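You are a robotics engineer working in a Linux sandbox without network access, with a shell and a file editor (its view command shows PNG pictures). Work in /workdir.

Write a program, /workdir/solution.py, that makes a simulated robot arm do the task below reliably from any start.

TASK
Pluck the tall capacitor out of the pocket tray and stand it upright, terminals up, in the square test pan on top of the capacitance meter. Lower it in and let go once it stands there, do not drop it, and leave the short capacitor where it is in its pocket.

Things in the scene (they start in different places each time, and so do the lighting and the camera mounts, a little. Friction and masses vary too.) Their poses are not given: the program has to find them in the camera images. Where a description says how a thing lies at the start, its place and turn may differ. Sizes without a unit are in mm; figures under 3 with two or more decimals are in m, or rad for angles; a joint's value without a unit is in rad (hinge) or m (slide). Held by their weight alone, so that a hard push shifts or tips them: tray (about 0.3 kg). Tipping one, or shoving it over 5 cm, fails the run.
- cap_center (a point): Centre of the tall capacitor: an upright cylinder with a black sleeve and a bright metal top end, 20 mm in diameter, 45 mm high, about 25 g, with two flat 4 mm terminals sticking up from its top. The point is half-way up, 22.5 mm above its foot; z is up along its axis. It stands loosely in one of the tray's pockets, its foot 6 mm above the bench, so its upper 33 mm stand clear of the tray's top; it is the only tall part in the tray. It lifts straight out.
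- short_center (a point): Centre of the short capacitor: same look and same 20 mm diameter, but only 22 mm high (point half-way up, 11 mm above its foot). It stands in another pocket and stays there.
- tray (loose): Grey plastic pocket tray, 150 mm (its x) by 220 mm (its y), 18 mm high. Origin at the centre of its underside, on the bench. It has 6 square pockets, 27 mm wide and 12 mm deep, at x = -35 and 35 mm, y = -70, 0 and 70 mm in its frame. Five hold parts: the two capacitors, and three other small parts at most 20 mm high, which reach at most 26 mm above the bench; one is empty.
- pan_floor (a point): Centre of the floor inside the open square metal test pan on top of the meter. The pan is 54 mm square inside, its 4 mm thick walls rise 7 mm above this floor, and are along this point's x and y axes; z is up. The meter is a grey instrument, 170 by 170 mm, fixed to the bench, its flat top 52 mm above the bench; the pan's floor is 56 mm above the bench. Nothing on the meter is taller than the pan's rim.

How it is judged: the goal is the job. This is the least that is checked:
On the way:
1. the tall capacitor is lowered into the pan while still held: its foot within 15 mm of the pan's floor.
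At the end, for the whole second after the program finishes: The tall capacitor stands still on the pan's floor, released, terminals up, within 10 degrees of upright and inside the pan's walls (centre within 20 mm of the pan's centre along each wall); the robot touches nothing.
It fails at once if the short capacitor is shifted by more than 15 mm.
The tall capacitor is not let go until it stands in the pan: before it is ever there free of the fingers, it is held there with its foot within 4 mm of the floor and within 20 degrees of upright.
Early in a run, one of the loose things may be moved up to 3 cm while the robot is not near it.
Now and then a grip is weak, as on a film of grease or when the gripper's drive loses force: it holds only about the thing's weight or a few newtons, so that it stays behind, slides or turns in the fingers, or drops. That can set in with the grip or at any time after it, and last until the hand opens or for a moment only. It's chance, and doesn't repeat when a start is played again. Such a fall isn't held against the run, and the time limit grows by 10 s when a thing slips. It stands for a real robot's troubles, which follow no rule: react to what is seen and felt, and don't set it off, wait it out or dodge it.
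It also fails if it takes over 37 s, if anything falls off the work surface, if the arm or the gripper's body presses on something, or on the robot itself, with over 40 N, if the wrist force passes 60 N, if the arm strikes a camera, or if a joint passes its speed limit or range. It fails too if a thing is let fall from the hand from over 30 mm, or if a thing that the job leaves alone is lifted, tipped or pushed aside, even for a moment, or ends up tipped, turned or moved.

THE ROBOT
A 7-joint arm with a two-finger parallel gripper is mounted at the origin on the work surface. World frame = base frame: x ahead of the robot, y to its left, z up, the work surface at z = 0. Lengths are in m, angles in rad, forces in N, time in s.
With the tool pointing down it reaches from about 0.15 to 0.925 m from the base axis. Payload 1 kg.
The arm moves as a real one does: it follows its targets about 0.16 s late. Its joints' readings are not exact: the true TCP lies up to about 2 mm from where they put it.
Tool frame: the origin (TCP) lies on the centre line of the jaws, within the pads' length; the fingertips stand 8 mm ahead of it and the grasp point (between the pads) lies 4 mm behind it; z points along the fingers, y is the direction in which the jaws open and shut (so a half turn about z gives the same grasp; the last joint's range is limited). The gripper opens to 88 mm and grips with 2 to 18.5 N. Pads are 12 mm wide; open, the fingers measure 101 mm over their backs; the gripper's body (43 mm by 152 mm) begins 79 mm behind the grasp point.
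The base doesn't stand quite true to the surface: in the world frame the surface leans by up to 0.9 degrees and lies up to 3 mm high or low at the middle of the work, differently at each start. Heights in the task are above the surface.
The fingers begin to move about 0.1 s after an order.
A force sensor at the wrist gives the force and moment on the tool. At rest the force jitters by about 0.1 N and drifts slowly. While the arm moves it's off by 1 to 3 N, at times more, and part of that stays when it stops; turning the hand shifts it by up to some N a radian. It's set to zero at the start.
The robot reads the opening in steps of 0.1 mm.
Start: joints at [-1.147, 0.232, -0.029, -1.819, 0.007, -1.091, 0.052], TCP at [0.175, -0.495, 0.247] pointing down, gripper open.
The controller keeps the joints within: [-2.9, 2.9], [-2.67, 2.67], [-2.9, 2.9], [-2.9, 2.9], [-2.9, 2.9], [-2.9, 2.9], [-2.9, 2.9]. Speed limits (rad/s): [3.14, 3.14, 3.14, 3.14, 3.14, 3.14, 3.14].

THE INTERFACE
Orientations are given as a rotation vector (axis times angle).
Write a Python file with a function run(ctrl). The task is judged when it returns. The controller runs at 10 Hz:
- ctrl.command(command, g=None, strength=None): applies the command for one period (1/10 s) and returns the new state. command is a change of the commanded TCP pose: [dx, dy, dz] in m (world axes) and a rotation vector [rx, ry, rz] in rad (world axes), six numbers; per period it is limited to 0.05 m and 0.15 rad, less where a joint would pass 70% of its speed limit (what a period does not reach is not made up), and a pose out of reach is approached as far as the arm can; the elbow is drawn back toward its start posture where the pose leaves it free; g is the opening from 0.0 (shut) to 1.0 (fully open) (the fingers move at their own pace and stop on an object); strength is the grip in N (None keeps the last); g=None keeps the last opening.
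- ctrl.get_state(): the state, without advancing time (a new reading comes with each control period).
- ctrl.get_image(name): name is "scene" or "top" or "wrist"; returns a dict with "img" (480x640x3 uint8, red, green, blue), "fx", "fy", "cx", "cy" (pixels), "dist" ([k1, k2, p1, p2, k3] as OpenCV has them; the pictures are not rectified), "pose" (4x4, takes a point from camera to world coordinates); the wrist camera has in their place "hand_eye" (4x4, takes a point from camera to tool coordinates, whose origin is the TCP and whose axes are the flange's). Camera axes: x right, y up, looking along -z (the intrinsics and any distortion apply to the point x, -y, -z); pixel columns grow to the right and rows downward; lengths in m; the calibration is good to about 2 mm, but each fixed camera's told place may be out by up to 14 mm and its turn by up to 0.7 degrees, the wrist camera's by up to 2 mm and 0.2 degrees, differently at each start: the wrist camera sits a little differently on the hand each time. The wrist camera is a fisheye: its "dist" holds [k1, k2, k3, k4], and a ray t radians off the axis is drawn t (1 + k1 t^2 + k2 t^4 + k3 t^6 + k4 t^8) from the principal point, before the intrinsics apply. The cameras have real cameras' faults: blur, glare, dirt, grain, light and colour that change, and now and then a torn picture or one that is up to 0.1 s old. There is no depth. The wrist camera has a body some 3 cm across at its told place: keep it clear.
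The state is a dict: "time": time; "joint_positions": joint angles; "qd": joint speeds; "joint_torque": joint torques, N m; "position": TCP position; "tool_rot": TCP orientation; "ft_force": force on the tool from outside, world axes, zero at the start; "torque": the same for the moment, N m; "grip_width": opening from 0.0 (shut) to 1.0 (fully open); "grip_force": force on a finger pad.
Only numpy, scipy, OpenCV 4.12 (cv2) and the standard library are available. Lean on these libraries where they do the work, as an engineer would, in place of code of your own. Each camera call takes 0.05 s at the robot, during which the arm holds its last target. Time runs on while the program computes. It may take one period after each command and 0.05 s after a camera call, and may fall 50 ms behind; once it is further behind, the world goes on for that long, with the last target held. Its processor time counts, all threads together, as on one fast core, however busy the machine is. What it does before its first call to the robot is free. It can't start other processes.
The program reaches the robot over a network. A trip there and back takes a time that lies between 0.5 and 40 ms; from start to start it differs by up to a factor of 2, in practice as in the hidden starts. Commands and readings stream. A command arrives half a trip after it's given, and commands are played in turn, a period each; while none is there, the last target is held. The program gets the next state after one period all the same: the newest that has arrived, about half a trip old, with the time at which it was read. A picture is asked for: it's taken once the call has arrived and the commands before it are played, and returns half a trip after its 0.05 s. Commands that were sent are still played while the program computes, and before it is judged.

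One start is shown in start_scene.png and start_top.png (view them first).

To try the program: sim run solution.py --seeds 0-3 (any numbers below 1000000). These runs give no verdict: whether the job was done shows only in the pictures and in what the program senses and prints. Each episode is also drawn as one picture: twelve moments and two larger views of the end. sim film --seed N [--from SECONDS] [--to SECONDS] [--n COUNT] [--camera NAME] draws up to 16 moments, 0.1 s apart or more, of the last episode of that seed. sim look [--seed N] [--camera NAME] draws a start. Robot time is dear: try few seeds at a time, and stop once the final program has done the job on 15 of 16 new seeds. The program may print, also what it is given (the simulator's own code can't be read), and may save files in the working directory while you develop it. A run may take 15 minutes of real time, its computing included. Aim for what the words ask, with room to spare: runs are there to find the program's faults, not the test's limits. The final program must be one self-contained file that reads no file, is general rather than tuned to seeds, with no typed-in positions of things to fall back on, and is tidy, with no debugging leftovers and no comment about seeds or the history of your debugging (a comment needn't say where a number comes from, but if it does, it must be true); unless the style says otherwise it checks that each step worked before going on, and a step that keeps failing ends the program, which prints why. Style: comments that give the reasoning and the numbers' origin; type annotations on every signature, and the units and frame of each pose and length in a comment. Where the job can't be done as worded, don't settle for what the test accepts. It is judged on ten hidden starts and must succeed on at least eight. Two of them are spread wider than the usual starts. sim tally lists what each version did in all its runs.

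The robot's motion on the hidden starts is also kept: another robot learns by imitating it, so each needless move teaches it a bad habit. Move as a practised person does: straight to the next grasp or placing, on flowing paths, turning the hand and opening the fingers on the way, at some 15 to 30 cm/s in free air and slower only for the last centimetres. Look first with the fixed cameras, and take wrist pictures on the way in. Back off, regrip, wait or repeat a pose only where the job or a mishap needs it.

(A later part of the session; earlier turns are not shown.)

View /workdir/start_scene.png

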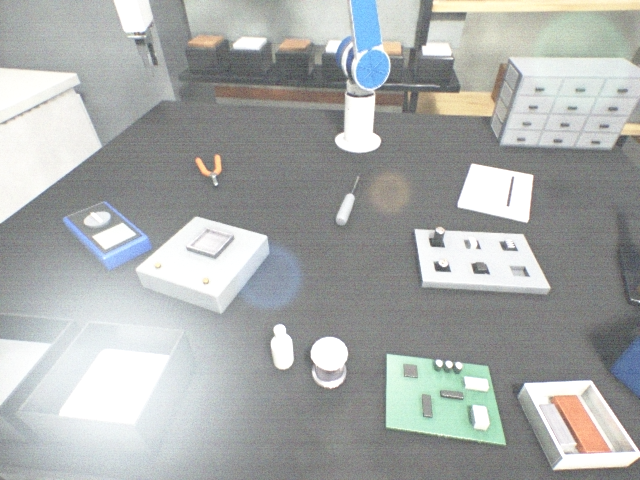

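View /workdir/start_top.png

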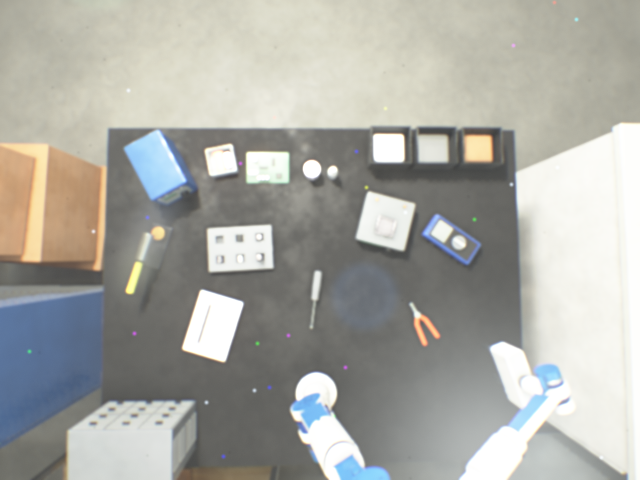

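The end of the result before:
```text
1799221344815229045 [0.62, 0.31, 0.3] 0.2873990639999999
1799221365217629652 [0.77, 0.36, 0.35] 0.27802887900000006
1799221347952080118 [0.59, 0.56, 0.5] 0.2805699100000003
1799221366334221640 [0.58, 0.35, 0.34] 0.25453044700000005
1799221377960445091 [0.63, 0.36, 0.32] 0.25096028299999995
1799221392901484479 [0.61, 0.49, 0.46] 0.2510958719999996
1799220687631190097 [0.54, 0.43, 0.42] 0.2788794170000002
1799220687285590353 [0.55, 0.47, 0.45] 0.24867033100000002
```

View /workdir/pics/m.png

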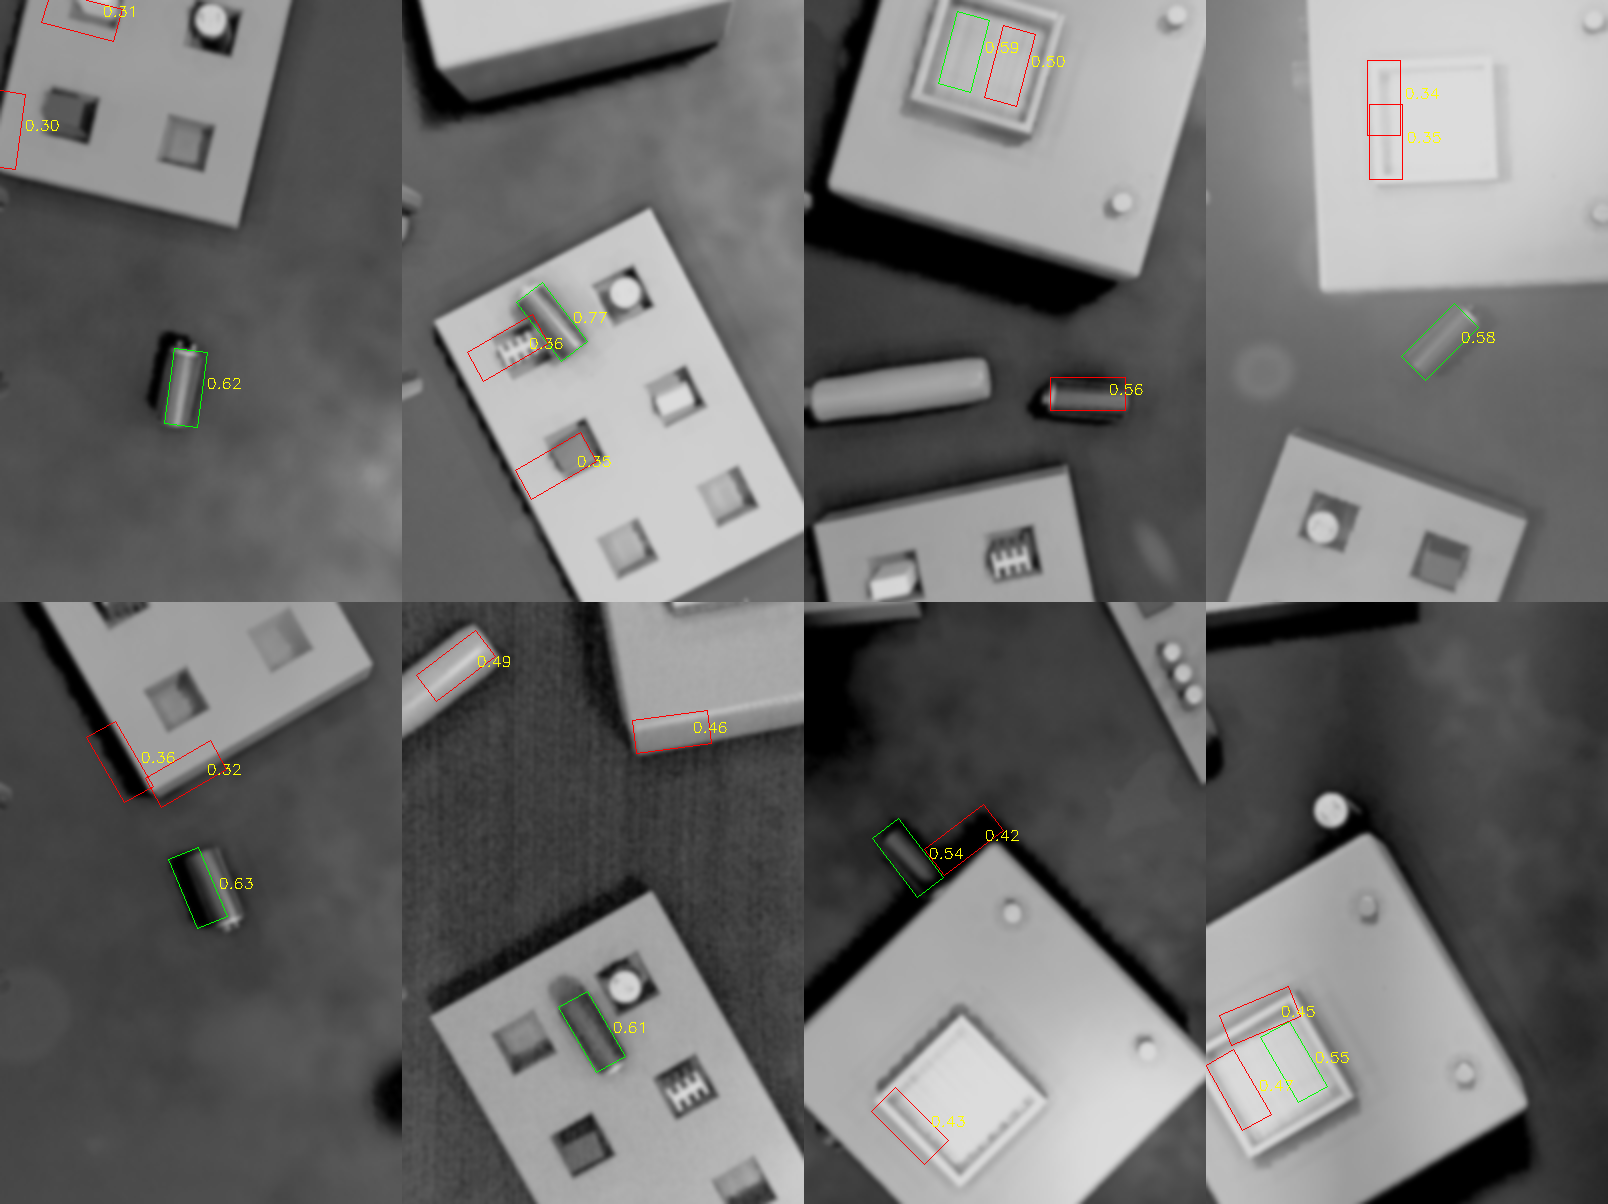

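```bash
cd /workdir; python3 - <<'E'
s=open('solution.py').read()
def rep(a,b):
    global s
    assert s.count(a)==1,(s.count(a),a)
    s=s.replace(a,b)
def between(a,b,new):
    global s
    i=s.index(a); j=s.index(b,i); s=s[:i]+new+s[j:]

between("ATTEMPTS = 5\n","class Mishap",'''LOOK_HEIGHT = 0.19  # m, TCP height from which the wrist camera has the whole tray in sight
ATTEMPTS = 5
TIME_LIMIT = 46.0  # s: the task's 37 s and the 10 s granted for a slip, less one in hand


''')
rep('''        self.grey = cv2.GaussianBlur(grey, (0, 0), 0.8)

    def sample(self, points: Array) -> Array:
        """Brightness at world points (rows, columns, 3); NaN outside the picture."""
''','''        self.rgb, self.grey = shot["img"], cv2.GaussianBlur(grey, (0, 0), 0.8)

    def sample(self, points: Array, image: Array | None = None) -> Array:
        """Brightness (or another float image) at world points (rows, columns, 3); NaN outside."""
        image = self.grey if image is None else image
''')
rep("cv2.remap(self.grey, pixels,","cv2.remap(image, pixels,")
rep('''    unit normals that point to the brighter side, both in the thing's frame."""

    points: Array
    normals: Array
    height: float
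''','''    unit normals, both in the thing's frame. If `signed`, the normals point to the brighter side."""

    points: Array
    normals: Array
    height: float
    signed: bool = True
''')
rep('''    def template(self, yaw''','''    @staticmethod
    def of_lying_capacitor() -> Outline:
        """Axis along x. Black on a dark bench may be the lighter or the darker, so only directions count."""
        along, across, end = np.eye(3)[0], np.eye(3)[1], CAP_LENGTH / 2
        length, width, beyond = np.arange(-21, 22) / 1e3, np.arange(-8, 8, 0.5) / 1e3, np.arange(29, 41) / 1e3
        lines = []
        for side in (-1, 1):
            lines += [(np.outer(length, along) + side * CAP_RADIUS * across, across),  # flank
                      (np.outer(length, along) + side * 0.004 * across, across),  # sheen on the sleeve
                      (np.outer(width, across) + side * end * along, along)]
            # Flanks that run on past the ends, as the screwdriver's do, count against a match.
            lines += [(np.outer(side * beyond, along) + y * across, along) for y in (-CAP_RADIUS, CAP_RADIUS)]
        return Outline(np.vstack([points for points, _ in lines]),
                       np.vstack([np.tile(normal, (len(points), 1)) for points, normal in lines]),
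                       CAP_RADIUS, signed=False)

    def encode(self, vectors: Array) -> Array:
        """Vectors (..., 2) as they are compared; doubling their angle makes opposite ones equal."""
        x, y = vectors[..., 0], vectors[..., 1]
        return vectors if self.signed else np.stack([x * x - y * y, 2 * x * y], axis=-1)

    def template(self, yaw''')
rep("(rows, columns), self.normals @ turn.T / len(rows))","(rows, columns), self.encode(self.normals @ turn.T) / len(rows))")
between("# In the hand's shadow","\n\ndef score_maps",'''# In shadow or glare the top may merge with what lies behind it, but never with the sleeve before it.
NEAR_RIM = Outline.of_arc(DISC_RADIUS, np.pi)
LYING = Outline.of_lying_capacitor()
''')
between("    plan = cv2.GaussianBlur(plan, (0, 0), 0.8)","    return np.array([cv2.matchTemplate",'''    if not outline.signed:
        plan = 27 * np.sqrt(plan)  # lifts the contrast of black on dark; unchanged at level 180
    plan = cv2.GaussianBlur(plan, (0, 0), 0.8)
    slope = np.dstack([cv2.Sobel(plan, cv2.CV_32F, dx, 1 - dx, scale=1 / 8) for dx in (1, 0)])
    # Any edge well above the grain (2.5 levels a cell) counts alike, so light and glare matter little.
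    slope = outline.encode(slope / np.sqrt((slope ** 2).sum(axis=2, keepdims=True) + 2.5 ** 2))
''')
rep('''def fit(view''','''def facing(cap: Array, eye: Array) -> Array:
    """The capacitor's pose, spun about its own axis so that its x is on the side of a camera."""
    return cap @ pose_of(np.zeros(3), about_z(bearing(into(cap, eye))))


def match_top(view: View, cap: Array, reach: float) -> tuple[Array, float]:
    """`match` for the capacitor's top, by the half of its rim that is nearer to the camera."""
    return match(view, NEAR_RIM, cap, reach, 0.0005, np.array([bearing(into(cap, view.eye))]))


def fit(view''')
between("    guesses = [view.tool @ grip","    # The line of sight to the rim",'''    grip = facing(grip, into(view.tool, view.eye))
    guesses = [view.tool @ grip @ pose_of(-slide * UP) for slide in np.arange(-0.014, 0.022, 0.007)]
    top, score = max((match_top(view, guess, 0.005) for guess in guesses), key=lambda m: m[1])
    if score < 0.75:
        print(f"   held none {score:.2f}")  #DBG
        return None
''')
rep('''        self.lifts.append(self.state["ft_force"][2])
''','''        self.lifts.append(self.state["ft_force"][2])
        if self.state["time"] > TIME_LIMIT:
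            raise Failure("the time is up")
''')
rep('''            if norm(self.position - last) < 0.0007:
                return
''','''            if norm(self.position - last) < 0.0007:
                break
        # What the controller could not reach, at a joint's limit, it has dropped from its own target.
        rotation = Rotation.from_matrix(self.tool[:3, :3])
        if norm(self.position - self.target) > 0.003 or (rotation * self.rotation.inv()).magnitude() > 0.03:
            print("   resync", np.round((self.position - self.target) * 1e3, 1), np.round((rotation * self.rotation.inv()).as_rotvec(), 2))  #DBG
            self.target, self.rotation = self.position, rotation
''')
between("# ------------------------------------------------------------------------------------- the job","def run(ctrl",'''# ------------------------------------------------------------------------------------- the job

class Scene:
    """What is known about the tray, the meter and the pan, starting from the fixed cameras."""

    def __init__(self, side: View, top: View) -> None:
        tray, meter = survey((side, top), TRAY, np.pi), survey((side, top), METER, np.pi / 2)
        if tray is None or meter is None:
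            raise Mishap("the fixed cameras do not show the tray and the meter")
        self.tray = self.surveyed_tray = tray  # poses: the best so far, and the survey's
        self.meter = self.surveyed_meter = meter
        self.pan, self.pan_score = PAN_FLOOR * UP, 0.0  # the floor's centre in the meter's frame
        self.floor = Estimate(out_of(meter, self.pan))  # the same in the world
        # From the side, the tall capacitor hides the grey tray behind its pocket with black. At times
        # the black part does so nearly as well; such rivals are left to the wrist camera's votes.
        seen, _ = match(side, TRAY, tray, 0.03, 0.002, np.radians(np.arange(-4, 5)))
        shades = np.array([sleeve_shade(side, out_of(seen, pocket)) for pocket in POCKETS])
        print("   shades", np.sort(shades).round())  #DBG
        self.pocket = int(shades.argmin())  # index into POCKETS
        self.votes = {int(k): 0.0 for k in np.flatnonzero(shades < 1.5 * shades.min() + 5)}

    def other_pockets(self) -> Array:
        return np.delete(POCKETS, self.pocket, axis=0)

    def see_tray(self, view: View) -> bool:
        tray = locate(view, TRAY, self.surveyed_tray)
        if tray is not None:
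            self.tray = tray
        return tray is not None

    def changes_pocket(self, view: View) -> bool:
        """Vote for the rivals that show a round top at the tall capacitor's height, not the short one's."""
        if len(self.votes) == 1:
            return False
        for k in self.votes:
            tall, short = (match_top(view, self.tray @ pose_of(np.r_[POCKETS[k, :2], z]), 0.004)[1]
                           for z in (POCKET_FLOOR + CAP_LENGTH, SHORT_TOP))
            self.votes[k] += tall - 0.4 * short
        print("   votes", self.votes)  #DBG
        best = max(self.votes, key=self.votes.get)
        changed = self.votes[best] > self.votes[self.pocket] + 0.2
        if changed:
            self.pocket = best
        return changed

    def see_pan(self, view: View) -> None:
        """Find the meter and the pan on it. The pan's place on the meter is kept from its clearest
        picture, as the capacitor hides part of it in the end."""
        meter = locate(view, METER, self.surveyed_meter)
        if meter is None:
            return
        self.meter = meter
        # Within this reach the template cannot touch the meter's own edges and take them for the rim.
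        pan, score = match(view, PAN, meter, 0.044, 0.001)
        if score > max(self.pan_score, 0.6):
            self.pan, self.pan_score = into(meter, out_of(pan, PAN_FLOOR * UP)), score
        if self.pan_score:
            self.floor.add(out_of(meter, self.pan), view)
        print(f"   pan {score:.2f}", np.round(self.pan * 1e3), np.round(out_of(meter, self.pan) * 1e3, 1), np.round(self.floor.point * 1e3, 1), round(self.floor.doubt * 1e3, 1))  #DBG

    # The rest serves to find the capacitor again after a slip.

    def support(self, points: Array, lying: bool) -> Array:
        """Height over the bench of what the capacitor would rest on at world points (..., 3)."""
        on_tray, on_meter = into(self.tray, points)[..., :2], into(self.meter, points)[..., :2]
        from_pocket = np.abs(on_tray[..., None, :] - POCKETS[self.pocket, :2]).max(axis=-1).min(axis=-1)
        return np.select([(from_pocket < POCKET_WIDTH / 2) & (not lying),
                          (np.abs(on_tray) < np.array(TRAY_SIZE) / 2).all(axis=-1),
                          np.abs(on_meter - self.pan[:2]).max(axis=-1) < PAN_INNER / 2,
                          np.abs(on_meter).max(axis=-1) < METER_WIDTH / 2],
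                         [POCKET_FLOOR, TRAY_TOP, PAN_FLOOR, METER_TOP], 0.0)

    def bench_under(self, point: Array) -> Array:
        """The world point on the leaning bench under another, from the tray's and the meter's heights."""
        tray, span = self.tray[:3, 3], (self.meter - self.tray)[:3, 3]
        share = np.clip((point - tray) @ span / (span @ span), 0, 1) if self.pan_score else 0.0
        return np.r_[point[:2], tray[2] + share * span[2]]

    def candidates(self, view: View, outline: Outline, near: Array, reach: float, yaws: Array,
                   least: float) -> list[Array]:
        """Poses, best first, at which the capacitor's outline scores over `least` within `reach` of a
        world point, each at the height that fits what is under it."""
        cell, lying = 0.001, outline is LYING
        half, bench = np.full(2, round(reach / cell)), self.bench_under(near)
        x, y = np.meshgrid(*(np.arange(-n, n + 1) * cell for n in half))
        spots = bench + np.dstack([x, y, np.zeros_like(x)])
        levels, found = self.support(spots, lying), []
        for level in np.unique(levels):
            lift = (level + (0.0 if lying else CAP_LENGTH)) * UP
            scores = score_maps(view, outline, pose_of(bench + lift), half, cell, yaws)
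            best = np.where(levels == level, scores.max(axis=0), 0)
            for row, column in np.argwhere((best > least) & (best == cv2.dilate(best, np.ones((15, 15))))):
                turn = about_z(yaws[scores[:, row, column].argmax()])
                found.append((best[row, column], pose_of(spots[row, column] + lift, turn)))
        print("   cands", [(round(float(s), 2), np.round(p[:3, 3] * 1e3).tolist()) for s, p in sorted(found, key=lambda f: -f[0])[:4]])  #DBG
        return [pose for _, pose in sorted(found, key=lambda f: -f[0])]

    def find_standing(self, view: View, outline: Outline, near: Array, reach: float) -> Array | None:
        """Pose of the tall capacitor, if it stands within `reach` of a world point."""
        for cap in self.candidates(view, outline, near, reach, np.array([bearing(view.eye - near)]), 0.82):
            # The short capacitor's top is just like it, but is in line with one of the other pockets.
            behind = at_height(into(self.tray, view.eye), into(self.tray, cap[:3, 3]), SHORT_TOP)
            if np.abs(self.other_pockets() - behind)[:, :2].max(axis=1).min() < POCKET_WIDTH / 2:
                continue
            # Other round things, such as the screwdriver's end or the bottle's cap, have no black below.
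            top = view.sample(out_of(cap, 0.6 * DISC.points[None]))
            sleeve = view.sample(out_of(facing(cap, view.eye), NEAR_RIM.points[None, 60:120] * 1.15 - 0.008 * UP))
            print("   sleeve", np.median(sleeve), np.median(top))  #DBG
            if np.median(sleeve) < 0.85 * np.median(top):
                return cap
        return None

    def find_lying(self, view: View, near: Array, reach: float) -> Array | None:
        """Pose of the capacitor, if it lies on its side within `reach` of a world point."""
        x, y = np.meshgrid(np.arange(-10, 11) / 10, np.arange(-10, 11) / 10)
        patch = np.dstack([x, y, np.zeros_like(x)])
        warmth = cv2.GaussianBlur(view.rgb[..., 0].astype(np.float32) - view.rgb[..., 2], (0, 0), 0.8)
        for spot in self.candidates(view, LYING, near, reach, np.radians(np.arange(0, 180, 7.5)), 0.42):
            sleeve = view.sample(out_of(spot, patch * [0.018, 0.008, 0] + CAP_RADIUS * UP))
            # The terminals are brass: red exceeds blue in a small spot beyond one end.
            ends = [view.sample(out_of(spot, patch * [0.006, 0.015, 0] + [end * 0.025, 0, CAP_RADIUS]), warmth)
                    for end in (-1, 1)]
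            brass = [np.percentile(end, 98) - np.median(end) for end in ends]
            print("   lying", np.median(sleeve), np.percentile(view.grey, 97), np.round(brass))  #DBG
            if np.median(sleeve) < 0.75 * np.percentile(view.grey, 97) and max(brass) > 6:
                end = 1 if brass[1] > brass[0] else -1
                return spot @ pose_of(np.array([end * CAP_LENGTH / 2, 0, CAP_RADIUS]),
                                      Rotation.from_euler("y", end * np.pi / 2))
        return None

    def clearance(self, tool: Array, opening: float) -> float:
        """Least distance of the hand, at a pose, from the meter, the tray and the tray's other parts."""
        inner = opening / 2
        corners = [(0.006, inner, 0.008), (0.006, inner + 0.007, 0.008),  # fingertips
                   (0.008, inner, -0.025), (0.008, inner + 0.011, -0.025),
                   (0.010, inner, -0.045), (0.010, inner + 0.014, -0.045),  # fingers, which widen
                   (0.0215, 0.0, -0.083), (0.0215, 0.076, -0.083)]  # body; all in the tool frame
        camera = (0.095, 0.0, -0.12)
        hand = out_of(tool, np.array([camera, *((x * i, y * j, z) for x, y, z in corners
                                                for i in (-1, 1) for j in (-1, 1))]))
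        boxes = [(self.meter, np.full(2, METER_WIDTH), METER_TOP), (self.tray, np.array(TRAY_SIZE), TRAY_TOP),
                 *((self.tray @ pose_of(p * [1, 1, 0]), np.full(2, POCKET_WIDTH), PARTS_TOP)
                   for p in self.other_pockets())]
        return min(float((np.abs(into(pose, hand)) - np.r_[size / 2, top]).max(axis=1).min())
                   for pose, size, top in boxes)


def is_lying(cap: Array) -> bool:
    return bool(cap[2, 2] < 0.5)


def grasp_point(cap: Array) -> Array:
    """Where the TCP goes (world). For a lying capacitor, 4 mm higher keeps the fingertips off the bench."""
    return out_of(cap, (GRASP_HEIGHT - CAP_LENGTH) * UP) + 0.004 * UP * is_lying(cap)


class Job:
    """The steps of the task. Each checks its own result and raises Mishap if it is not right."""

    def __init__(self, arm: Arm, scene: Scene) -> None:
        self.arm, self.scene = arm, scene
        self.grip: Array | None = None  # the capacitor's pose in the tool frame, while it is held
        self.last_seen: Array | None = None  # world point near which it is, once it has been touched

    def do(self) -> None:
        for _ in range(ATTEMPTS):
            try:
                if self.last_seen is None:
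                    self.pick_from_tray()
                elif self.grip is None:
                    self.pick_again()
                self.carry_to_pan()
                self.let_go_in_pan()
                return
            except Mishap as mishap:
                print(f"At {self.arm.state['time']:.1f} s {mishap}.")
        raise Failure(f"{ATTEMPTS} attempts went wrong")

    # Picking

    def pick_from_tray(self) -> None:
        """Fly to the pocket and come down on the capacitor, correcting by wrist pictures."""
        arm, scene = self.arm, self.scene
        pocket = POCKETS[scene.pocket]
        foot = Estimate(out_of(scene.tray, pocket))
        goal = foot.point + GRASP_HEIGHT * UP
        via = [np.r_[goal[:2], LOOK_HEIGHT], goal]
        if arm.target[2] < 0.12:  # a second attempt starts low
            via.insert(0, np.r_[arm.target[:2], 0.15])
        move = Move(arm, via, np.array([bearing(goal), 0.0]), OPENING)
        marks = deque([0.24, 0.16, 0.075, *[0.046] * 5])  # path left at each picture; the last are spares
        sure = False
        while not move.arrived:
            # Until its place is known, the fingertips stay 14 mm above the capacitor's terminals.
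            move.advance(0.0 if sure else 0.045)
            self.feel_for_knock(move)
            if sure or move.left > marks[0]:
                continue
            marks.popleft()
            view = arm.look()
            if scene.see_tray(view):
                if scene.changes_pocket(view):
                    raise Mishap("the capacitor turned out to be in another pocket")
                centred = scene.tray @ pose_of(pocket + CAP_LENGTH * UP)
                top, score = match_top(view, centred, 0.0045)  # it has 3.5 mm of play in the pocket
                # If glare keeps hiding the top, the pocket's centre will do for pads 12 mm wide.
                if score > 0.78 or len(marks) < 3:
                    foot.add(out_of(top if score > 0.78 else centred, -CAP_LENGTH * UP), view)
                    sure = move.left < 0.08 and foot.doubt < 0.002
                move.goal = (foot.point if foot.doubt < 0.03 else out_of(scene.tray, pocket)) + GRASP_HEIGHT * UP
                print(f"{arm.state['time']:.2f} disc {score:.2f}", np.round(out_of(top, -CAP_LENGTH * UP) * 1e3, 1), np.round(foot.point * 1e3, 1), np.round(view.velocity * 1e3), round(foot.doubt * 1e3, 1))  #DBG
            if not sure and not marks:
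                raise Mishap("the wrist camera did not find the tray")
        # The pooled height is better than that of the last picture, which may have been stale.
        scene.tray = pose_of((foot.point - out_of(scene.tray, pocket)) * UP) @ scene.tray
        self.grasp(pose_of(foot.point + CAP_LENGTH * UP))

    def feel_for_knock(self, move: Move) -> None:
        """Back off if the open fingers land on something in the last centimetres."""
        if move.left < 0.04 and self.arm.push > KNOCK:
            self.arm.step(self.arm.position + 0.005 * UP)
            Move(self.arm, [self.arm.target + 0.04 * UP], self.arm.aim).finish()
            raise Mishap("the fingers met something")

    def grasp(self, cap: Array) -> None:
        """Close on the capacitor, whose pose is `cap`, and check by feel and sight that it is held."""
        arm = self.arm
        self.last_seen, opening = cap[:3, 3], arm.width
        arm.close()
        if not arm.grips_firmly:
            arm.open(opening)
            raise Mishap("the grip was weak" if arm.holds else "the fingers did not get a firm grip")
        # Closing centres it between the pads, so only its place and lean in the tool's xz plane count.
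        top, axis = into(arm.tool, cap[:3, 3]), cap[:3, 2] @ arm.tool[:3, :3]
        grip = pose_of(top * [1, 0, 1], Rotation.from_euler("YX", [np.arctan2(-axis[0], -axis[2]), np.pi]))
        seen = watch_grip(arm.look(), grip)
        slid = 0.0 if seen is None else seen[1]
        if slid > 0.015:  # the short capacitor's top would be 23 mm lower
            arm.open(opening)
            raise Mishap("the part between the fingers was too short")
        self.grip = grip @ pose_of(-slid * UP)  # as it looks now, so that later pictures show any change

    def pick_again(self) -> None:
        """Pick the capacitor up from wherever it was left or fell."""
        arm = self.arm
        arm.settle(OPENING if arm.width < 2 * CAP_RADIUS else None)
        above = norm((self.last_seen - arm.position)[:2]) < 0.02 and arm.aim[1] == 0
        cap = self.look_closely(pose_of(self.last_seen)) if above else None
        if cap is None:
            rough = self.search()
            aim, opening = self.choose_grasp(rough)
            hover = grasp_point(rough) + 0.06 * UP
            Move(arm, [np.r_[hover[:2], max(arm.target[2], hover[2] + 0.02)], hover], aim, opening).finish()
            arm.settle()
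            cap = self.look_closely(rough)
            if cap is None:
                raise Mishap("the capacitor was not where it seemed to be")
        goal = grasp_point(cap)
        move = Move(arm, [np.r_[goal[:2], (arm.target[2] + goal[2]) / 2 + 0.002], goal], arm.aim)
        while not move.arrived:
            move.advance()
            self.feel_for_knock(move)
        self.grasp(cap)

    def search(self) -> Array:
        """Look down on the place of the fall, and return the capacitor's pose."""
        arm, scene = self.arm, self.scene
        aim = np.array([bearing(self.last_seen), 0.0])
        # The part of the picture that the fingers leave free is centred 4 cm out from the TCP.
        over = np.r_[self.last_seen[:2], LOOK_HEIGHT] - rotation_of(aim).apply([0.04, 0, 0])
        Move(arm, [np.r_[arm.target[:2], max(arm.target[2], 0.16)], over], aim, end_speed=0.08).finish()
        for reach in (0.11, 0.19, 0.19):
            arm.settle()
            view = arm.look()
            scene.see_tray(view)
            scene.see_pan(view)
            cap = scene.find_standing(view, DISC, self.last_seen, reach)
            if cap is None:
                cap = scene.find_lying(view, self.last_seen, reach)
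            if cap is not None:
                self.last_seen = cap[:3, 3]
                return cap
        raise Failure("the fallen capacitor is not to be seen")

    def look_closely(self, rough: Array) -> Array | None:
        """The capacitor's pose from just above it, if it is near the rough one."""
        for _ in range(2):
            view = self.arm.look()
            if is_lying(rough):  # the hand leans over its top end, so the camera faces that
                top, score = match(view, DISC, rough, 0.014, 0.0005)
                print(f"   end face {score:.2f}", np.round(into(rough, top[:3, 3]) * 1e3, 1))  #DBG
                cap = pose_of(at_height(view.eye, top[:3, 3], rough[2, 3]) - rough[:3, 3]) @ rough
                if score > 0.6:
                    return cap
            elif (cap := self.scene.find_standing(view, NEAR_RIM, rough[:3, 3], 0.012)) is not None:
                return cap
        return None

    def choose_grasp(self, cap: Array) -> tuple[Array, float]:
        """The aim and the opening that leave the hand 5 mm of room, or else the most room."""
        goal = grasp_point(cap)
        if is_lying(cap):
            # What the hand leans over the top end now, it need not lean at the pan; together it is
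            # 90 degrees. The last joint turns 2.9 rad at most, and closing mends the rest.
            turn = np.clip((bearing(cap[:3, 2]) - bearing(goal) + np.pi) % (2 * np.pi) - np.pi, -2.8, 2.8)
            aims = [np.array([bearing(goal) + turn, -lean]) for lean in np.radians([30, 22, 15])]
        else:
            turns = sorted(np.radians(np.arange(-90, 91, 5)), key=abs)
            aims = [np.array([bearing(goal) + turn, 0.0]) for turn in turns]

        def room(option: tuple[Array, float]) -> float:
            return min(self.scene.clearance(pose_of(goal, rotation_of(option[0])), option[1]), 0.005)

        best = max(((aim, opening) for opening in (OPENING, 0.032) for aim in aims), key=room)
        print("   grasp", np.round(np.degrees(best[0] - [bearing(goal), 0])), best[1], round(room(best) * 1e3, 1))  #DBG
        if room(best) < -0.005:
            raise Failure("there is no room for the fingers where the capacitor fell")
        return best

    # Carrying and placing

    def foot(self) -> Array:
        """The held capacitor's foot in the world."""
        return out_of(self.arm.tool @ self.grip, -CAP_LENGTH * UP)

    def hold_at(self, foot: Array) -> tuple[Array, Array]:
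        """TCP position and aim that hold the capacitor upright with its foot at a world point."""
        aim = np.array([bearing(foot), np.arctan2(self.grip[0, 2], -self.grip[2, 2])])
        if aim[1] > 0.6:  # leaning that far straight outward would stretch the wrist into its singularity
            aim[0] += np.copysign(1.2, self.arm.aim[0] - bearing(self.arm.target))
        elif abs(aim[1]) < 0.05:
            aim[1] = 0.0
        return foot - rotation_of(aim).apply(out_of(self.grip, -CAP_LENGTH * UP)), aim

    def check_hold(self) -> None:
        if not self.arm.holds:
            self.last_seen, self.grip = self.foot(), None
            raise Mishap("the capacitor slipped out of the fingers")

    def has_slid(self, view: View) -> bool:
        """Look at the held capacitor, and take note if it has moved in the fingers."""
        seen = watch_grip(view, self.grip)
        if seen is None or abs(seen[1]) < SLIDE_LIMIT:
            return False
        print(f"The capacitor has moved {1000 * seen[1]:.0f} mm in the fingers.")
        self.grip = seen[0]
        return True

    def carry_to_pan(self) -> None:
        """Lift straight out, arch over and come down until the foot is 4 mm above the pan's floor."""
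        arm, floor, origin = self.arm, self.scene.floor, self.foot()
        goal, aim = self.hold_at(floor.point + 0.004 * UP)
        # The foot clears the rim by 45 mm, enough even if the capacitor slides to the fingertips.
        # If it is in the pan already, it only has to be set down again.
        in_pan = floor.doubt < 0.004 and norm(origin - floor.point) < 0.025 and aim[1] == 0
        high = goal[2] + (0.004 if in_pan else 0.048)
        move = Move(arm, [np.r_[arm.target[:2], high], np.r_[goal[:2], high], goal], aim, end_speed=0.02)
        # Path left at each picture: one as it leaves the pocket, three of the pan, and spares.
        marks = deque([move.left - 0.025, 0.15, 0.09, 0.04, *[0.026] * 5])
        sure = in_pan
        while not move.arrived:
            move.advance(0.0 if sure else 0.025)
            self.check_hold()
            slipping = not arm.grips_firmly
            if not sure and move.left <= marks[0]:
                marks.popleft()
                view = arm.look()
                slipping |= self.has_slid(view)
                if move.left <= 0.15:
                    self.scene.see_pan(view)
                move.goal, move.aim = self.hold_at(floor.point + 0.004 * UP)
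                sure = move.left <= 0.04 and floor.doubt < 0.005
                if not sure and not marks:
                    raise Mishap("the wrist camera did not find the pan")
            # Once under way, the pan is the nearest safe place for a slipping part.
            if slipping and norm((arm.target - move.path[0])[:2]) < 0.002 and move.left > 0.1:
                self.put_back(origin)
            if move.left < 0.04 and arm.push > KNOCK:  # it hangs lower than was seen
                return

    def put_back(self, origin: Array) -> None:
        """A grip that fails as the lift begins would lose the capacitor on the way. Stand it back,
        its foot at the world point `origin`, to be gripped afresh."""
        arm = self.arm
        arm.step(np.r_[arm.target[:2], arm.position[2]])
        arm.settle()
        self.check_hold()
        self.has_slid(arm.look())
        move = Move(arm, [arm.target - max(self.foot()[2] - origin[2], 0.0) * UP], arm.aim, end_speed=0.02)
        while not move.arrived and arm.push < KNOCK:
            move.advance()
            self.check_hold()
        self.last_seen, self.grip = origin, None
        arm.open(OPENING)
        raise Mishap("the grip was slipping, so the capacitor was put back")

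    def touch_down(self) -> None:
        """Creep down at 15 mm/s until the capacitor stands. A firm grip passes the floor's push on to
        the wrist; a weak one lets the capacitor ride up in the fingers, which the camera sees."""
        arm = self.arm
        for step in range(14):
            if arm.push > TOUCH:
                arm.step(np.r_[arm.target[:2], arm.position[2] - 0.0005])  # take back the target's lead
                print("   touch", round(arm.push, 1), np.round((self.foot() - self.scene.floor.point) * 1e3, 1))  #DBG
                if arm.push > TOUCH:  # still there at rest, so it was no error of the moving sensor
                    return
            if step >= 7 and step % 2:  # by now it should have landed
                seen = watch_grip(arm.look(), self.grip)
                if seen is not None and seen[1] < -0.003:
                    self.grip = seen[0]
                    arm.step(np.r_[arm.target[:2], arm.position[2]])
                    return
            arm.step(arm.target - 0.0015 * UP)
            self.check_hold()
        raise Mishap("no floor was felt under the capacitor")

    def let_go_in_pan(self) -> None:
        """Set the capacitor down, open, withdraw upward and see that it stands in the pan."""
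        arm, floor = self.arm, self.scene.floor.point
        self.touch_down()
        play = PAN_INNER / 2 - CAP_RADIUS
        if self.foot()[2] - floor[2] > 0.008:
            self.has_slid(arm.look())
        if self.foot()[2] - floor[2] > 0.008 or norm((self.foot() - floor)[:2]) > play:
            raise Mishap("the capacitor met something other than the pan's floor")
        self.last_seen, self.grip = self.foot(), None
        arm.open(OPENING)
        Move(arm, [arm.target + 0.055 * UP], arm.aim, end_speed=0.05).finish()
        standing = self.scene.meter @ pose_of(into(self.scene.meter, floor) + CAP_LENGTH * UP)
        for _ in range(3):
            top, score = match_top(arm.look(), standing, play)
            print(f"   end {score:.2f}", np.round(into(standing, top[:3, 3]) * 1e3, 1))  #DBG
            if score > 0.78:
                off_centre = norm(into(standing, top[:3, 3]))
                print(f"The capacitor stands in the pan, {1000 * off_centre:.0f} mm from its centre.")
                return
            arm.step()
        raise Mishap("the capacitor was not seen standing in the pan")


def look_around(ctrl: Any) -> Scene:
    """Survey the bench with the fixed cameras; a spoilt picture is taken again."""
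    for _ in range(3):
        try:
            return Scene(View(ctrl.get_image("scene")), View(ctrl.get_image("top")))
        except Mishap as mishap:
            print(f"At the start {mishap}.")
    raise Failure("the tray and the meter were not found")


''')
rep('''        Job(ctrl).do()
    except (Mishap, Failure) as reason:''','''        Job(Arm(ctrl), look_around(ctrl)).do()
    except Failure as reason:''')
rep('''    def open(self) -> None:
        for _ in range(10):
            self.step(opening=OPENING)''','''    def open(self, opening: float) -> None:
        for _ in range(10):
            self.step(opening=opening)''')
rep('''raise Mishap("the grip was weak" if arm.holds else "the fingers did not get a firm grip")''','''raise Mishap("the fingers did not get a firm grip")''')
rep("on_tray[..., None, :] - POCKETS[self.pocket, :2]).max(axis=-1).min(axis=-1)","on_tray - POCKETS[self.pocket, :2]).max(axis=-1)")
open('solution.py','w').write(s)
E
(cat solution.py dev/rec_tail.py dev/drop_tail.py; echo "DROP=(0.6,1.5)") > dev/run.py; sim run dev/run.py --seeds 22-27 | grep -v -e drawn -e survey -e " disc" -e shades
```

```text
seed 22: ran (28.82 s, 1.0 s of it while the program computed)
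  peaks (forces smoothed over 0.04 s; joint_speed as a share of its limit): {'wrist_N': 11.67, 'joint_speed': 0.35}
  printed:
       locate 0.85 0.72 [ 5.428e+02 -2.276e+02  2.000e-01] [0.1 1.1]
       locate 0.81 0.72 [ 541.9 -228.1    0. ] [0.9 0.6]
       locate 0.63 0.64 [ 546.6 -226.4  -13.5] [1.7 0.2]
       held 0.98 0.62 slid 0.9 [  0.    0.5 -17. ] [-2.6 -1.1]
    inject at 5.44
       held 0.98 0.63 slid 0.0 [ -0.7   0.5 -15.5] [-3.5 -1.5]
    At 5.8 s the capacitor slipped out of the fingers.
       locate 0.71 0.51 [ 543.3 -226.3   -1.6] [ 1.3 -0.7]
       locate 0.63 0.41 [5.855e+02 2.761e+02 3.000e-01] [-0.  -0.1]
       pan 0.46 [ 0.  0. 56.] [585.5 276.   56.3] [585. 285.  56.] 50.0
       cands []
       cands [(0.61, [590.0, -12.0, -2.0])]
       lying 31.099358 177.00522 [ 2. 26.]
       grasp [ 83. -30.] 0.044 5.0
       end face 0.79 [-0.  -0.5 -0. ]
       held 0.97 0.70 slid 0.3 [20.9  0.4 -8.5] [56.9 -0.1]
       held 0.95 0.80 slid -6.3 [23.4  0.4 -5.2] [57.1 -2. ]
    The capacitor has moved -6 mm in the fingers.
    At 13.7 s the grip was slipping, so the capacitor was put back.
       locate 0.84 0.70 [ 543.5 -226.4   -1.2] [ 0.8 -0.5]
       locate 0.59 0.40 [584.1 277.9  -2.4] [ 0.4 -0.1]
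       pan 0.28 [ 0.  0. 56.] [584.5 277.8  53.6] [585. 285.  56.] 50.0
       cands [(0.82, [577.0, -134.0, 62.0])]
       cands [(0.68, [592.0, -10.0, -1.0])]
       lying 38.271973 177.0063 [ 2. 22.]
       grasp [ 83. -30.] 0.044 5.0
       end face 0.83 [-2.   0.5  0. ]
       held 0.96 0.72 slid 0.7 [21.2  0.5 -8.3] [57.8 -0.3]
       held 0.96 0.75 slid -0.7 [21.   0.5 -7.8] [55.9 -1.2]
       held 0.98 0.95 slid -1.5 [20.7  0.6 -6.1] [59.3  0.4]
       locate 0.99 0.76 [ 5.838e+02  2.834e+02 -5.000e-01] [ 1.3 -2.7]
       pan 0.97 [-19.   1.  56.] [566.4 277.8  55.8] [566.4 277.9  55.8] 6.4
       held 0.99 0.75 slid -1.5 [20.2  0.7 -6. ] [64.3 -1.4]
       locate 0.94 0.87 [581.6 295.6   2.3] [ 1.2 -3.8]
       pan 0.92 [-19.   1.  56.] [564.  288.9  58.3] [565.8 281.9  57.3] 4.0
       held 0.99 0.87 slid -2.2 [20.2  0.7 -5.5] [61.2 -0.4]
       locate 0.64 0.63 [584.9 281.4  -2. ] [0.2 0.5]
       pan 0.53 [-19.   1.  56.] [566.2 279.1  54.1] [566.1 279.1  56.4] 2.9
       touch 4.9 [ 0.7  0.5 -3.1]
       end 0.99 [ 1.  -0.5  0. ]
    The capacitor stands in the pan, 1 mm from its centre.
    data/r_1799221841566796549.pkl
seed 23: ran (33.82 s, 0.72 s of it while the program computed)
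  peaks (forces smoothed over 0.04 s; joint_speed as a share of its limit): {'wrist_N': 0.65, 'joint_speed': 0.34}
  printed:
       locate 0.84 0.56 [540.2 109.6   3.4] [-2.3  0.5]
       locate 0.85 0.58 [541.2 111.6   4. ] [0.4 2. ]
       locate 0.78 0.66 [539.8 109.6   3.5] [0.8 0.9]
       held 0.99 0.82 slid 2.4 [  3.1   0.6 -19.5] [5.2 1.2]
    inject at 6.51
       held 0.99 0.75 slid -0.0 [  3.2   0.5 -19.6] [1.2 2.5]
       held 0.99 0.90 slid -0.9 [  3.5   0.4 -20.6] [1.8 0.1]
       locate 0.77 0.66 [ 516.  -211.9    5.4] [-0.9  0.2]
       pan 0.98 [-20.  -2.  56.] [ 495.2 -209.3   61.1] [ 495.3 -208.3   61.1] 13.4
       held none 0.44
       locate 0.96 0.61 [ 522.  -201.4    5.9] [0.7 1.4]
       pan 0.99 [-22.  -1.  56.] [ 500.9 -197.    62.1] [ 495.7 -213.3   61.8] 5.0
    At 7.1 s the capacitor slipped out of the fingers.
       locate 0.73 0.45 [541.3 109.1   2.6] [1.5 0.8]
       locate 0.99 1.00 [ 523.1 -194.4    5.4] [0.  0.1]
       pan 0.99 [-20.   0.  56.] [ 503.5 -190.8   61.4] [ 500.6 -191.3   61.5] 1.0
       cands [(1.0, [526.0, -99.0, 50.0])]
       sleeve 37.889435 188.04715
       grasp [-90.   0.] 0.032 1.4
       cands [(0.99, [525.0, -99.0, 50.0])]
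       sleeve 161.30118 182.05849
       cands [(0.99, [525.0, -99.0, 50.0])]
       sleeve 161.2302 181.51201
    At 12.2 s the capacitor was not where it seemed to be.
       cands [(0.99, [525.0, -99.0, 50.0])]
       sleeve 161.22519 178.45245
       cands [(0.99, [525.0, -99.0, 50.0])]
       sleeve 161.20755 178.57034
       locate 0.80 0.62 [541.7 109.5   4.3] [0.8 0.2]
       locate 0.99 0.98 [ 523.  -194.3    5.2] [0.2 0.3]
       pan 0.99 [-20.   0.  56.] [ 503.5 -190.5   61.3] [ 501.3 -190.8   61.4] 0.7
       cands [(1.0, [526.0, -99.0, 50.0]), (0.84, [419.0, -27.0, 50.0])]
       sleeve 51.103645 187.27219
       grasp [-90.   0.] 0.032 1.1
       cands [(0.99, [525.0, -99.0, 50.0])]
       sleeve 161.54872 181.19405
       cands [(0.99, [525.0, -99.0, 50.0])]
       sleeve 161.57394 181.22623
    At 18.9 s the capacitor was not where it seemed to be.
       cands [(0.99, [525.0, -99.0, 50.0])]
       sleeve 161.32689 180.5821
       cands [(0.99, [525.0, -99.0, 50.0])]
       sleeve 161.24615 182.51062
       locate 0.80 0.61 [541.4 109.6   4.2] [0.7 0.3]
       locate 0.99 0.97 [ 522.8 -194.     5.3] [0.2 0.2]
       pan 0.99 [-20.   0.  56.] [ 503.3 -190.4   61.4] [ 501.7 -190.6   61.4] 0.6
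       cands [(1.0, [525.0, -99.0, 50.0]), (0.84, [418.0, -27.0, 50.0])]
       sleeve 48.0604 186.54942
       grasp [-90.   0.] 0.032 0.8
       cands [(0.99, [525.0, -99.0, 50.0])]
       sleeve 160.92783 181.39987
       cands [(0.99, [525.0, -99.0, 50.0])]
       sleeve 161.11957 181.03766
    At 25.7 s the capacitor was not where it seemed to be.
       cands [(0.99, [525.0, -99.0, 50.0])]
       sleeve 161.42862 182.06705
       cands [(0.99, [525.0, -99.0, 50.0])]
       sleeve 161.34521 182.07083
       locate 0.80 0.62 [541.8 109.2   4.9] [0.4 0.5]
       locate 0.99 0.97 [ 523.  -194.2    5.3] [0.1 0.2]
       pan 0.99 [-20.   0.  56.] [ 503.4 -190.5   61.4] [ 502.  -190.6   61.4] 0.5
       cands [(1.0, [526.0, -99.0, 50.0]), (0.85, [419.0, -28.0, 50.0])]
       sleeve 50.985397 187.34888
       grasp [-90.   0.] 0.032 1.1
       cands [(0.99, [525.0, -99.0, 50.0])]
       sleeve 162.29137 181.37994
       cands [(0.99, [525.0, -99.0, 50.0])]
       sleeve 162.26964 180.8006
    At 32.5 s the capacitor was not where it seemed to be.
    Stopped: 5 attempts went wrong.
    data/r_1799221842371441333.pkl
seed 24: ran (9.83 s, 1.94 s of it while the program computed)
  peaks (forces smoothed over 0.04 s; joint_speed as a share of its limit): {'wrist_N': 0.98, 'joint_speed': 0.13}
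  printed:
       locate 0.90 0.71 [ 518.9 -283.4   -3.1] [-1.6 -1. ]
       locate 0.88 0.75 [ 517.2 -285.2   -1.2] [-0.3 -0.1]
       locate 0.87 0.85 [ 517.4 -284.9   -4.8] [ 0.5 -1.2]
       held 0.99 0.47 slid 0.7 [  1.3  -1.1 -19.2] [-0.8  0. ]
    inject at 4.5
       held 1.00 0.70 slid -0.2 [  0.1  -1.3 -17.8] [ 3.7 -0.3]
    At 5.0 s the capacitor slipped out of the fingers.
       locate 0.85 0.78 [ 517.3 -283.5   -4.6] [-0.4 -0.5]
       locate 0.25 0.00 [631.9 193.2   0. ] [0. 0.]
       cands []
       cands []
       locate 0.85 0.73 [ 517.3 -283.5   -4.8] [-0.1 -0.4]
       locate 0.25 0.00 [631.9 193.2   0. ] [0. 0.]
       cands [(0.92, [465.0, -308.0, 58.0]), (0.85, [522.0, -200.0, 58.0]), (0.83, [498.0, -194.0, 58.0])]
       sleeve 162.17848 189.99998
       cands [(0.46, [431.0, -33.0, -5.0])]
       lying 30.33789 190.00002 [1. 1.]
       locate 0.85 0.79 [ 517.3 -283.5   -4.6] [-0.3 -0.5]
       locate 0.24 0.00 [631.9 193.2   0. ] [0. 0.]
       cands [(0.89, [465.0, -308.0, 58.0])]
       cands [(0.46, [431.0, -33.0, -5.0])]
       lying 30.190369 190.00002 [1. 2.]
    Stopped: the fallen capacitor is not to be seen.
    data/r_1799221810587802061.pkl
seed 25: ran (21.43 s, 0.67 s of it while the program computed)
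  peaks (forces smoothed over 0.04 s; joint_speed as a share of its limit): {'wrist_N': 8.19, 'joint_speed': 0.42}
  printed:
       locate 0.81 0.55 [441.  182.7   0.8] [-1.8 -0.3]
       locate 0.79 0.59 [4.394e+02 1.741e+02 2.000e-01] [1.8 1.5]
       locate 0.74 0.63 [4.383e+02 1.718e+02 4.000e-01] [1.6 1. ]
       held 0.99 0.77 slid 6.1 [  4.3  -0.8 -18.8] [-2.7  1.5]
    inject at 5.99
       held 0.99 0.73 slid -0.0 [  3.1  -0.8 -16.8] [0.1 0.6]
    At 6.5 s the capacitor slipped out of the fingers.
       locate 0.88 0.58 [ 4.391e+02  1.730e+02 -3.000e-01] [ 0.6 -0.3]
       locate 0.75 0.49 [ 432.9 -164.8    3.8] [-0.5 -0.3]
       pan 0.73 [-19.   1.  56.] [ 413.6 -167.3   59.6] [ 413.6 -167.3   59.6] 1.0
       cands [(0.99, [414.0, 174.0, 64.0]), (0.87, [489.0, 210.0, 64.0])]
       cands [(0.73, [401.0, 98.0, 19.0])]
       lying 64.8561 178.55971 [17.  1.]
       grasp [-133.  -30.] 0.032 -3.3
       end face 0.61 [3. 3. 0.]
       held 0.92 0.52 slid 0.0 [ 22.3  -0.4 -11.6] [61.  -0.4]
       held 0.93 0.42 slid -0.4 [21.7 -0.5 -9.8] [59.8  0.2]
       held 0.98 0.98 slid -1.1 [ 22.9  -0.5 -10.7] [58.2  0.6]
       locate 0.89 0.78 [ 432.  -171.3    3.8] [1.7 1.2]
       pan 0.99 [-20.   0.  56.] [ 414.  -173.4   60.4] [ 413.2 -167.5   59.9] 1.0
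       held 0.99 0.67 slid -1.5 [22.  -0.4 -9.9] [65.   1.4]
       locate 0.95 0.87 [ 432.1 -169.     1.8] [1.1 0.3]
       pan 0.87 [-20.   0.  56.] [ 413.5 -172.    58.2] [ 413.2 -167.6   59.5] 1.0
       held 0.99 0.78 slid -1.9 [ 22.6  -0.5 -10.6] [61.8  3. ]
       locate 0.61 0.65 [ 432.2 -170.     1.8] [1.  0.1]
       pan 0.54 [-20.   0.  56.] [ 413.4 -173.3   58.1] [ 413.2 -167.9   59.6] 1.0
       held 0.99 0.88 slid -1.9 [ 22.9  -0.5 -11.1] [61.4  2.6]
       touch 9.2 [ 0.1 -1.1 -5. ]
       end 0.99 [ 1.   1.5 -0. ]
    The capacitor stands in the pan, 2 mm from its centre.
    data/r_1799221829123648958.pkl
seed 26: ran (25.21 s, 1.32 s of it while the program computed)
  peaks (forces smoothed over 0.04 s; joint_speed as a share of its limit): {'wrist_N': 6.54, 'joint_speed': 0.36}
  printed:
       locate 0.73 0.59 [595.6 115.4  -4.2] [-0.8 -0.4]
       locate 0.85 0.66 [594.4 111.8  -2.2] [-0.4  0.3]
       locate 0.87 0.63 [594.3 111.4  -3. ] [1. 0.]
       held 0.97 0.70 slid 1.8 [  3.1  -0.1 -20.4] [1.2 0.4]
    inject at 6.4
       held 0.97 0.65 slid 0.3 [  2.6  -0.1 -20.5] [10.   1.8]
       held 0.97 1.00 slid 0.3 [  4.4  -0.2 -22.8] [1.6 3.4]
       locate 0.74 0.57 [ 617.7 -216.9   -2.9] [ 0.5 -0. ]
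       pan 0.98 [-20.  -1.  56.] [ 598.6 -212.8   53.3] [ 598.2 -211.    53.3] 13.4
       held 0.99 0.97 slid 0.3 [  4.6  -0.2 -23.1] [1.8 3.4]
       locate 0.94 0.70 [ 622.6 -196.3   -1.9] [-0.4 -0.4]
       pan 0.99 [-20.   0.  56.] [ 602.7 -192.4   54. ] [ 600.8 -219.7   53. ] 5.1
    At 6.9 s the capacitor slipped out of the fingers.
       locate 0.69 0.45 [596.4 113.7  -2.6] [ 0.5 -0.1]
       locate 0.96 0.89 [ 622.7 -194.5   -1.1] [ 0.4 -0. ]
       pan 0.96 [-20.   0.  56.] [ 603.5 -190.5   55. ] [ 603.5 -190.5   55. ] 1.0
       cands []
       cands [(0.61, [670.0, -120.0, 51.0]), (0.52, [680.0, -111.0, -1.0])]
       lying 67.9033 179.99225 [24.  4.]
       grasp [-65. -15.] 0.032 4.8
       end face 0.55 [-2.  -0.5  0. ]
       end face 0.59 [-2.  -0.5  0. ]
    At 11.7 s the capacitor was not where it seemed to be.
       locate 0.86 0.57 [595.8 114.   -2.8] [ 0.5 -0.2]
       locate 0.96 0.69 [ 622.5 -194.2   -2.3] [-0.1  1. ]
       pan 0.96 [-20.   0.  56.] [ 602.8 -189.2   53.6] [ 603.1 -189.9   54.3] 0.7
       cands []
       cands [(0.54, [665.0, -121.0, 50.0]), (0.42, [671.0, -116.0, -2.0])]
       lying 82.800385 179.53539 [23. 11.]
       grasp [-64. -22.] 0.044 5.0
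       end face 0.69 [ 0.5 -6.  -0. ]
       held 0.93 0.47 slid -0.5 [21.5  0.2 -6.5] [67.5  5. ]
       held 0.93 0.45 slid -0.0 [20.9  0.6 -5.4] [67.6  2.8]
       held 0.95 0.62 slid 0.0 [23.2  0.6 -9. ] [62.1  1.3]
       locate 0.69 0.53 [ 623.4 -194.8   -2. ] [-0.7 -0.3]
       pan 0.99 [-20.   1.  56.] [ 603.4 -189.8   53.8] [ 603.2 -189.8   54.3] 0.6
       held 0.92 0.45 slid -0.5 [21.3  0.6 -6.2] [75.5  0.5]
       locate 0.93 0.82 [ 6.246e+02 -1.958e+02 -6.000e-01] [-1.4  0.8]
       pan 0.99 [-20.   1.  56.] [ 603.9 -190.    54.9] [ 603.4 -189.9   54.5] 0.6
       held 0.99 0.97 slid -1.1 [21.2  0.9 -3.4] [65.9  3.3]
       locate 0.60 0.61 [ 623.1 -195.    -2.3] [ 0.1 -0.3]
       pan 0.50 [-20.   1.  56.] [ 603.9 -190.1   53.8] [ 603.5 -190.    54.3] 0.5
       held 0.99 0.93 slid -1.6 [21.1  0.8 -3.2] [67.   3.6]
       touch 6.5 [ 0.3 -2.1 -3.2]
       end 0.99 [ 1.5 -2.5  0. ]
    The capacitor stands in the pan, 3 mm from its centre.
    data/r_1799221857692144098.pkl
seed 27: ran (16.37 s, 0.47 s of it while the program computed)
  peaks (forces smoothed over 0.04 s; joint_speed as a share of its limit): {'wrist_N': 7.42, 'joint_speed': 0.13}
  printed:
       locate 0.87 0.66 [ 520.6 -255.    -1.7] [-1.4  0.2]
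       locate 0.85 0.68 [ 514.2 -262.9   -0.8] [ 1.1 -0.3]
       locate 0.83 0.62 [ 514.1 -263.1   -1.1] [ 0.2 -0.6]
       held 0.99 1.00 slid 1.8 [  0.7   1.7 -17.5] [ 1.7 -1.3]
    inject at 4.92
       held 0.99 0.95 slid -0.0 [  0.3   1.7 -16.8] [ 2.5 -1.8]
    At 5.4 s the capacitor slipped out of the fingers.
       locate 0.80 0.52 [ 514.1 -262.9   -2.4] [-0.6 -0.3]
       locate 0.64 0.30 [604.3 275.    4.7] [ 0.1 -0.2]
       cands [(0.99, [554.0, -80.0, 43.0])]
       sleeve 36.276375 116.048836
       grasp [0. 0.] 0.044 5.0
       cands [(0.99, [555.0, -81.0, 43.0])]
       sleeve 13.201376 115.50893
       held 0.99 1.00 slid -2.6 [  0.3   1.6 -21.4] [1. 0.]
       held 0.99 1.00 slid 0.1 [ -0.5   1.7 -20.2] [ 2.5 -0.2]
       held 0.99 0.40 slid 0.9 [ -3.7   1.6 -14.7] [ 0.1 -0. ]
       locate 0.73 0.61 [608.3 283.3   9.2] [-2.4  0.2]
       pan 0.92 [-19.   0.  56.] [587.3 286.6  64.4] [587.3 286.5  64.4] 13.9
       held 0.99 0.95 slid 0.9 [ -0.2   1.8 -20.4] [1.4 0.3]
       locate 0.98 0.69 [598.9 298.5   2.8] [ 5.9 -2.3]
       held 0.99 0.72 slid 0.9 [ -0.3   1.9 -19.7] [-2.2  2.2]
       locate 0.93 0.90 [606.5 280.6   4.4] [-0.7  0.1]
       pan 0.77 [-19.   0.  56.] [587.1 284.1  60.2] [586.8 282.7  62.6] 3.3
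       touch 6.9 [ 0.6  0.1 -2.9]
       end 0.99 [ 3. -0. -0.]
    The capacitor stands in the pan, 3 mm from its centre.
    data/r_1799221858822941051.pkl
6 run
```

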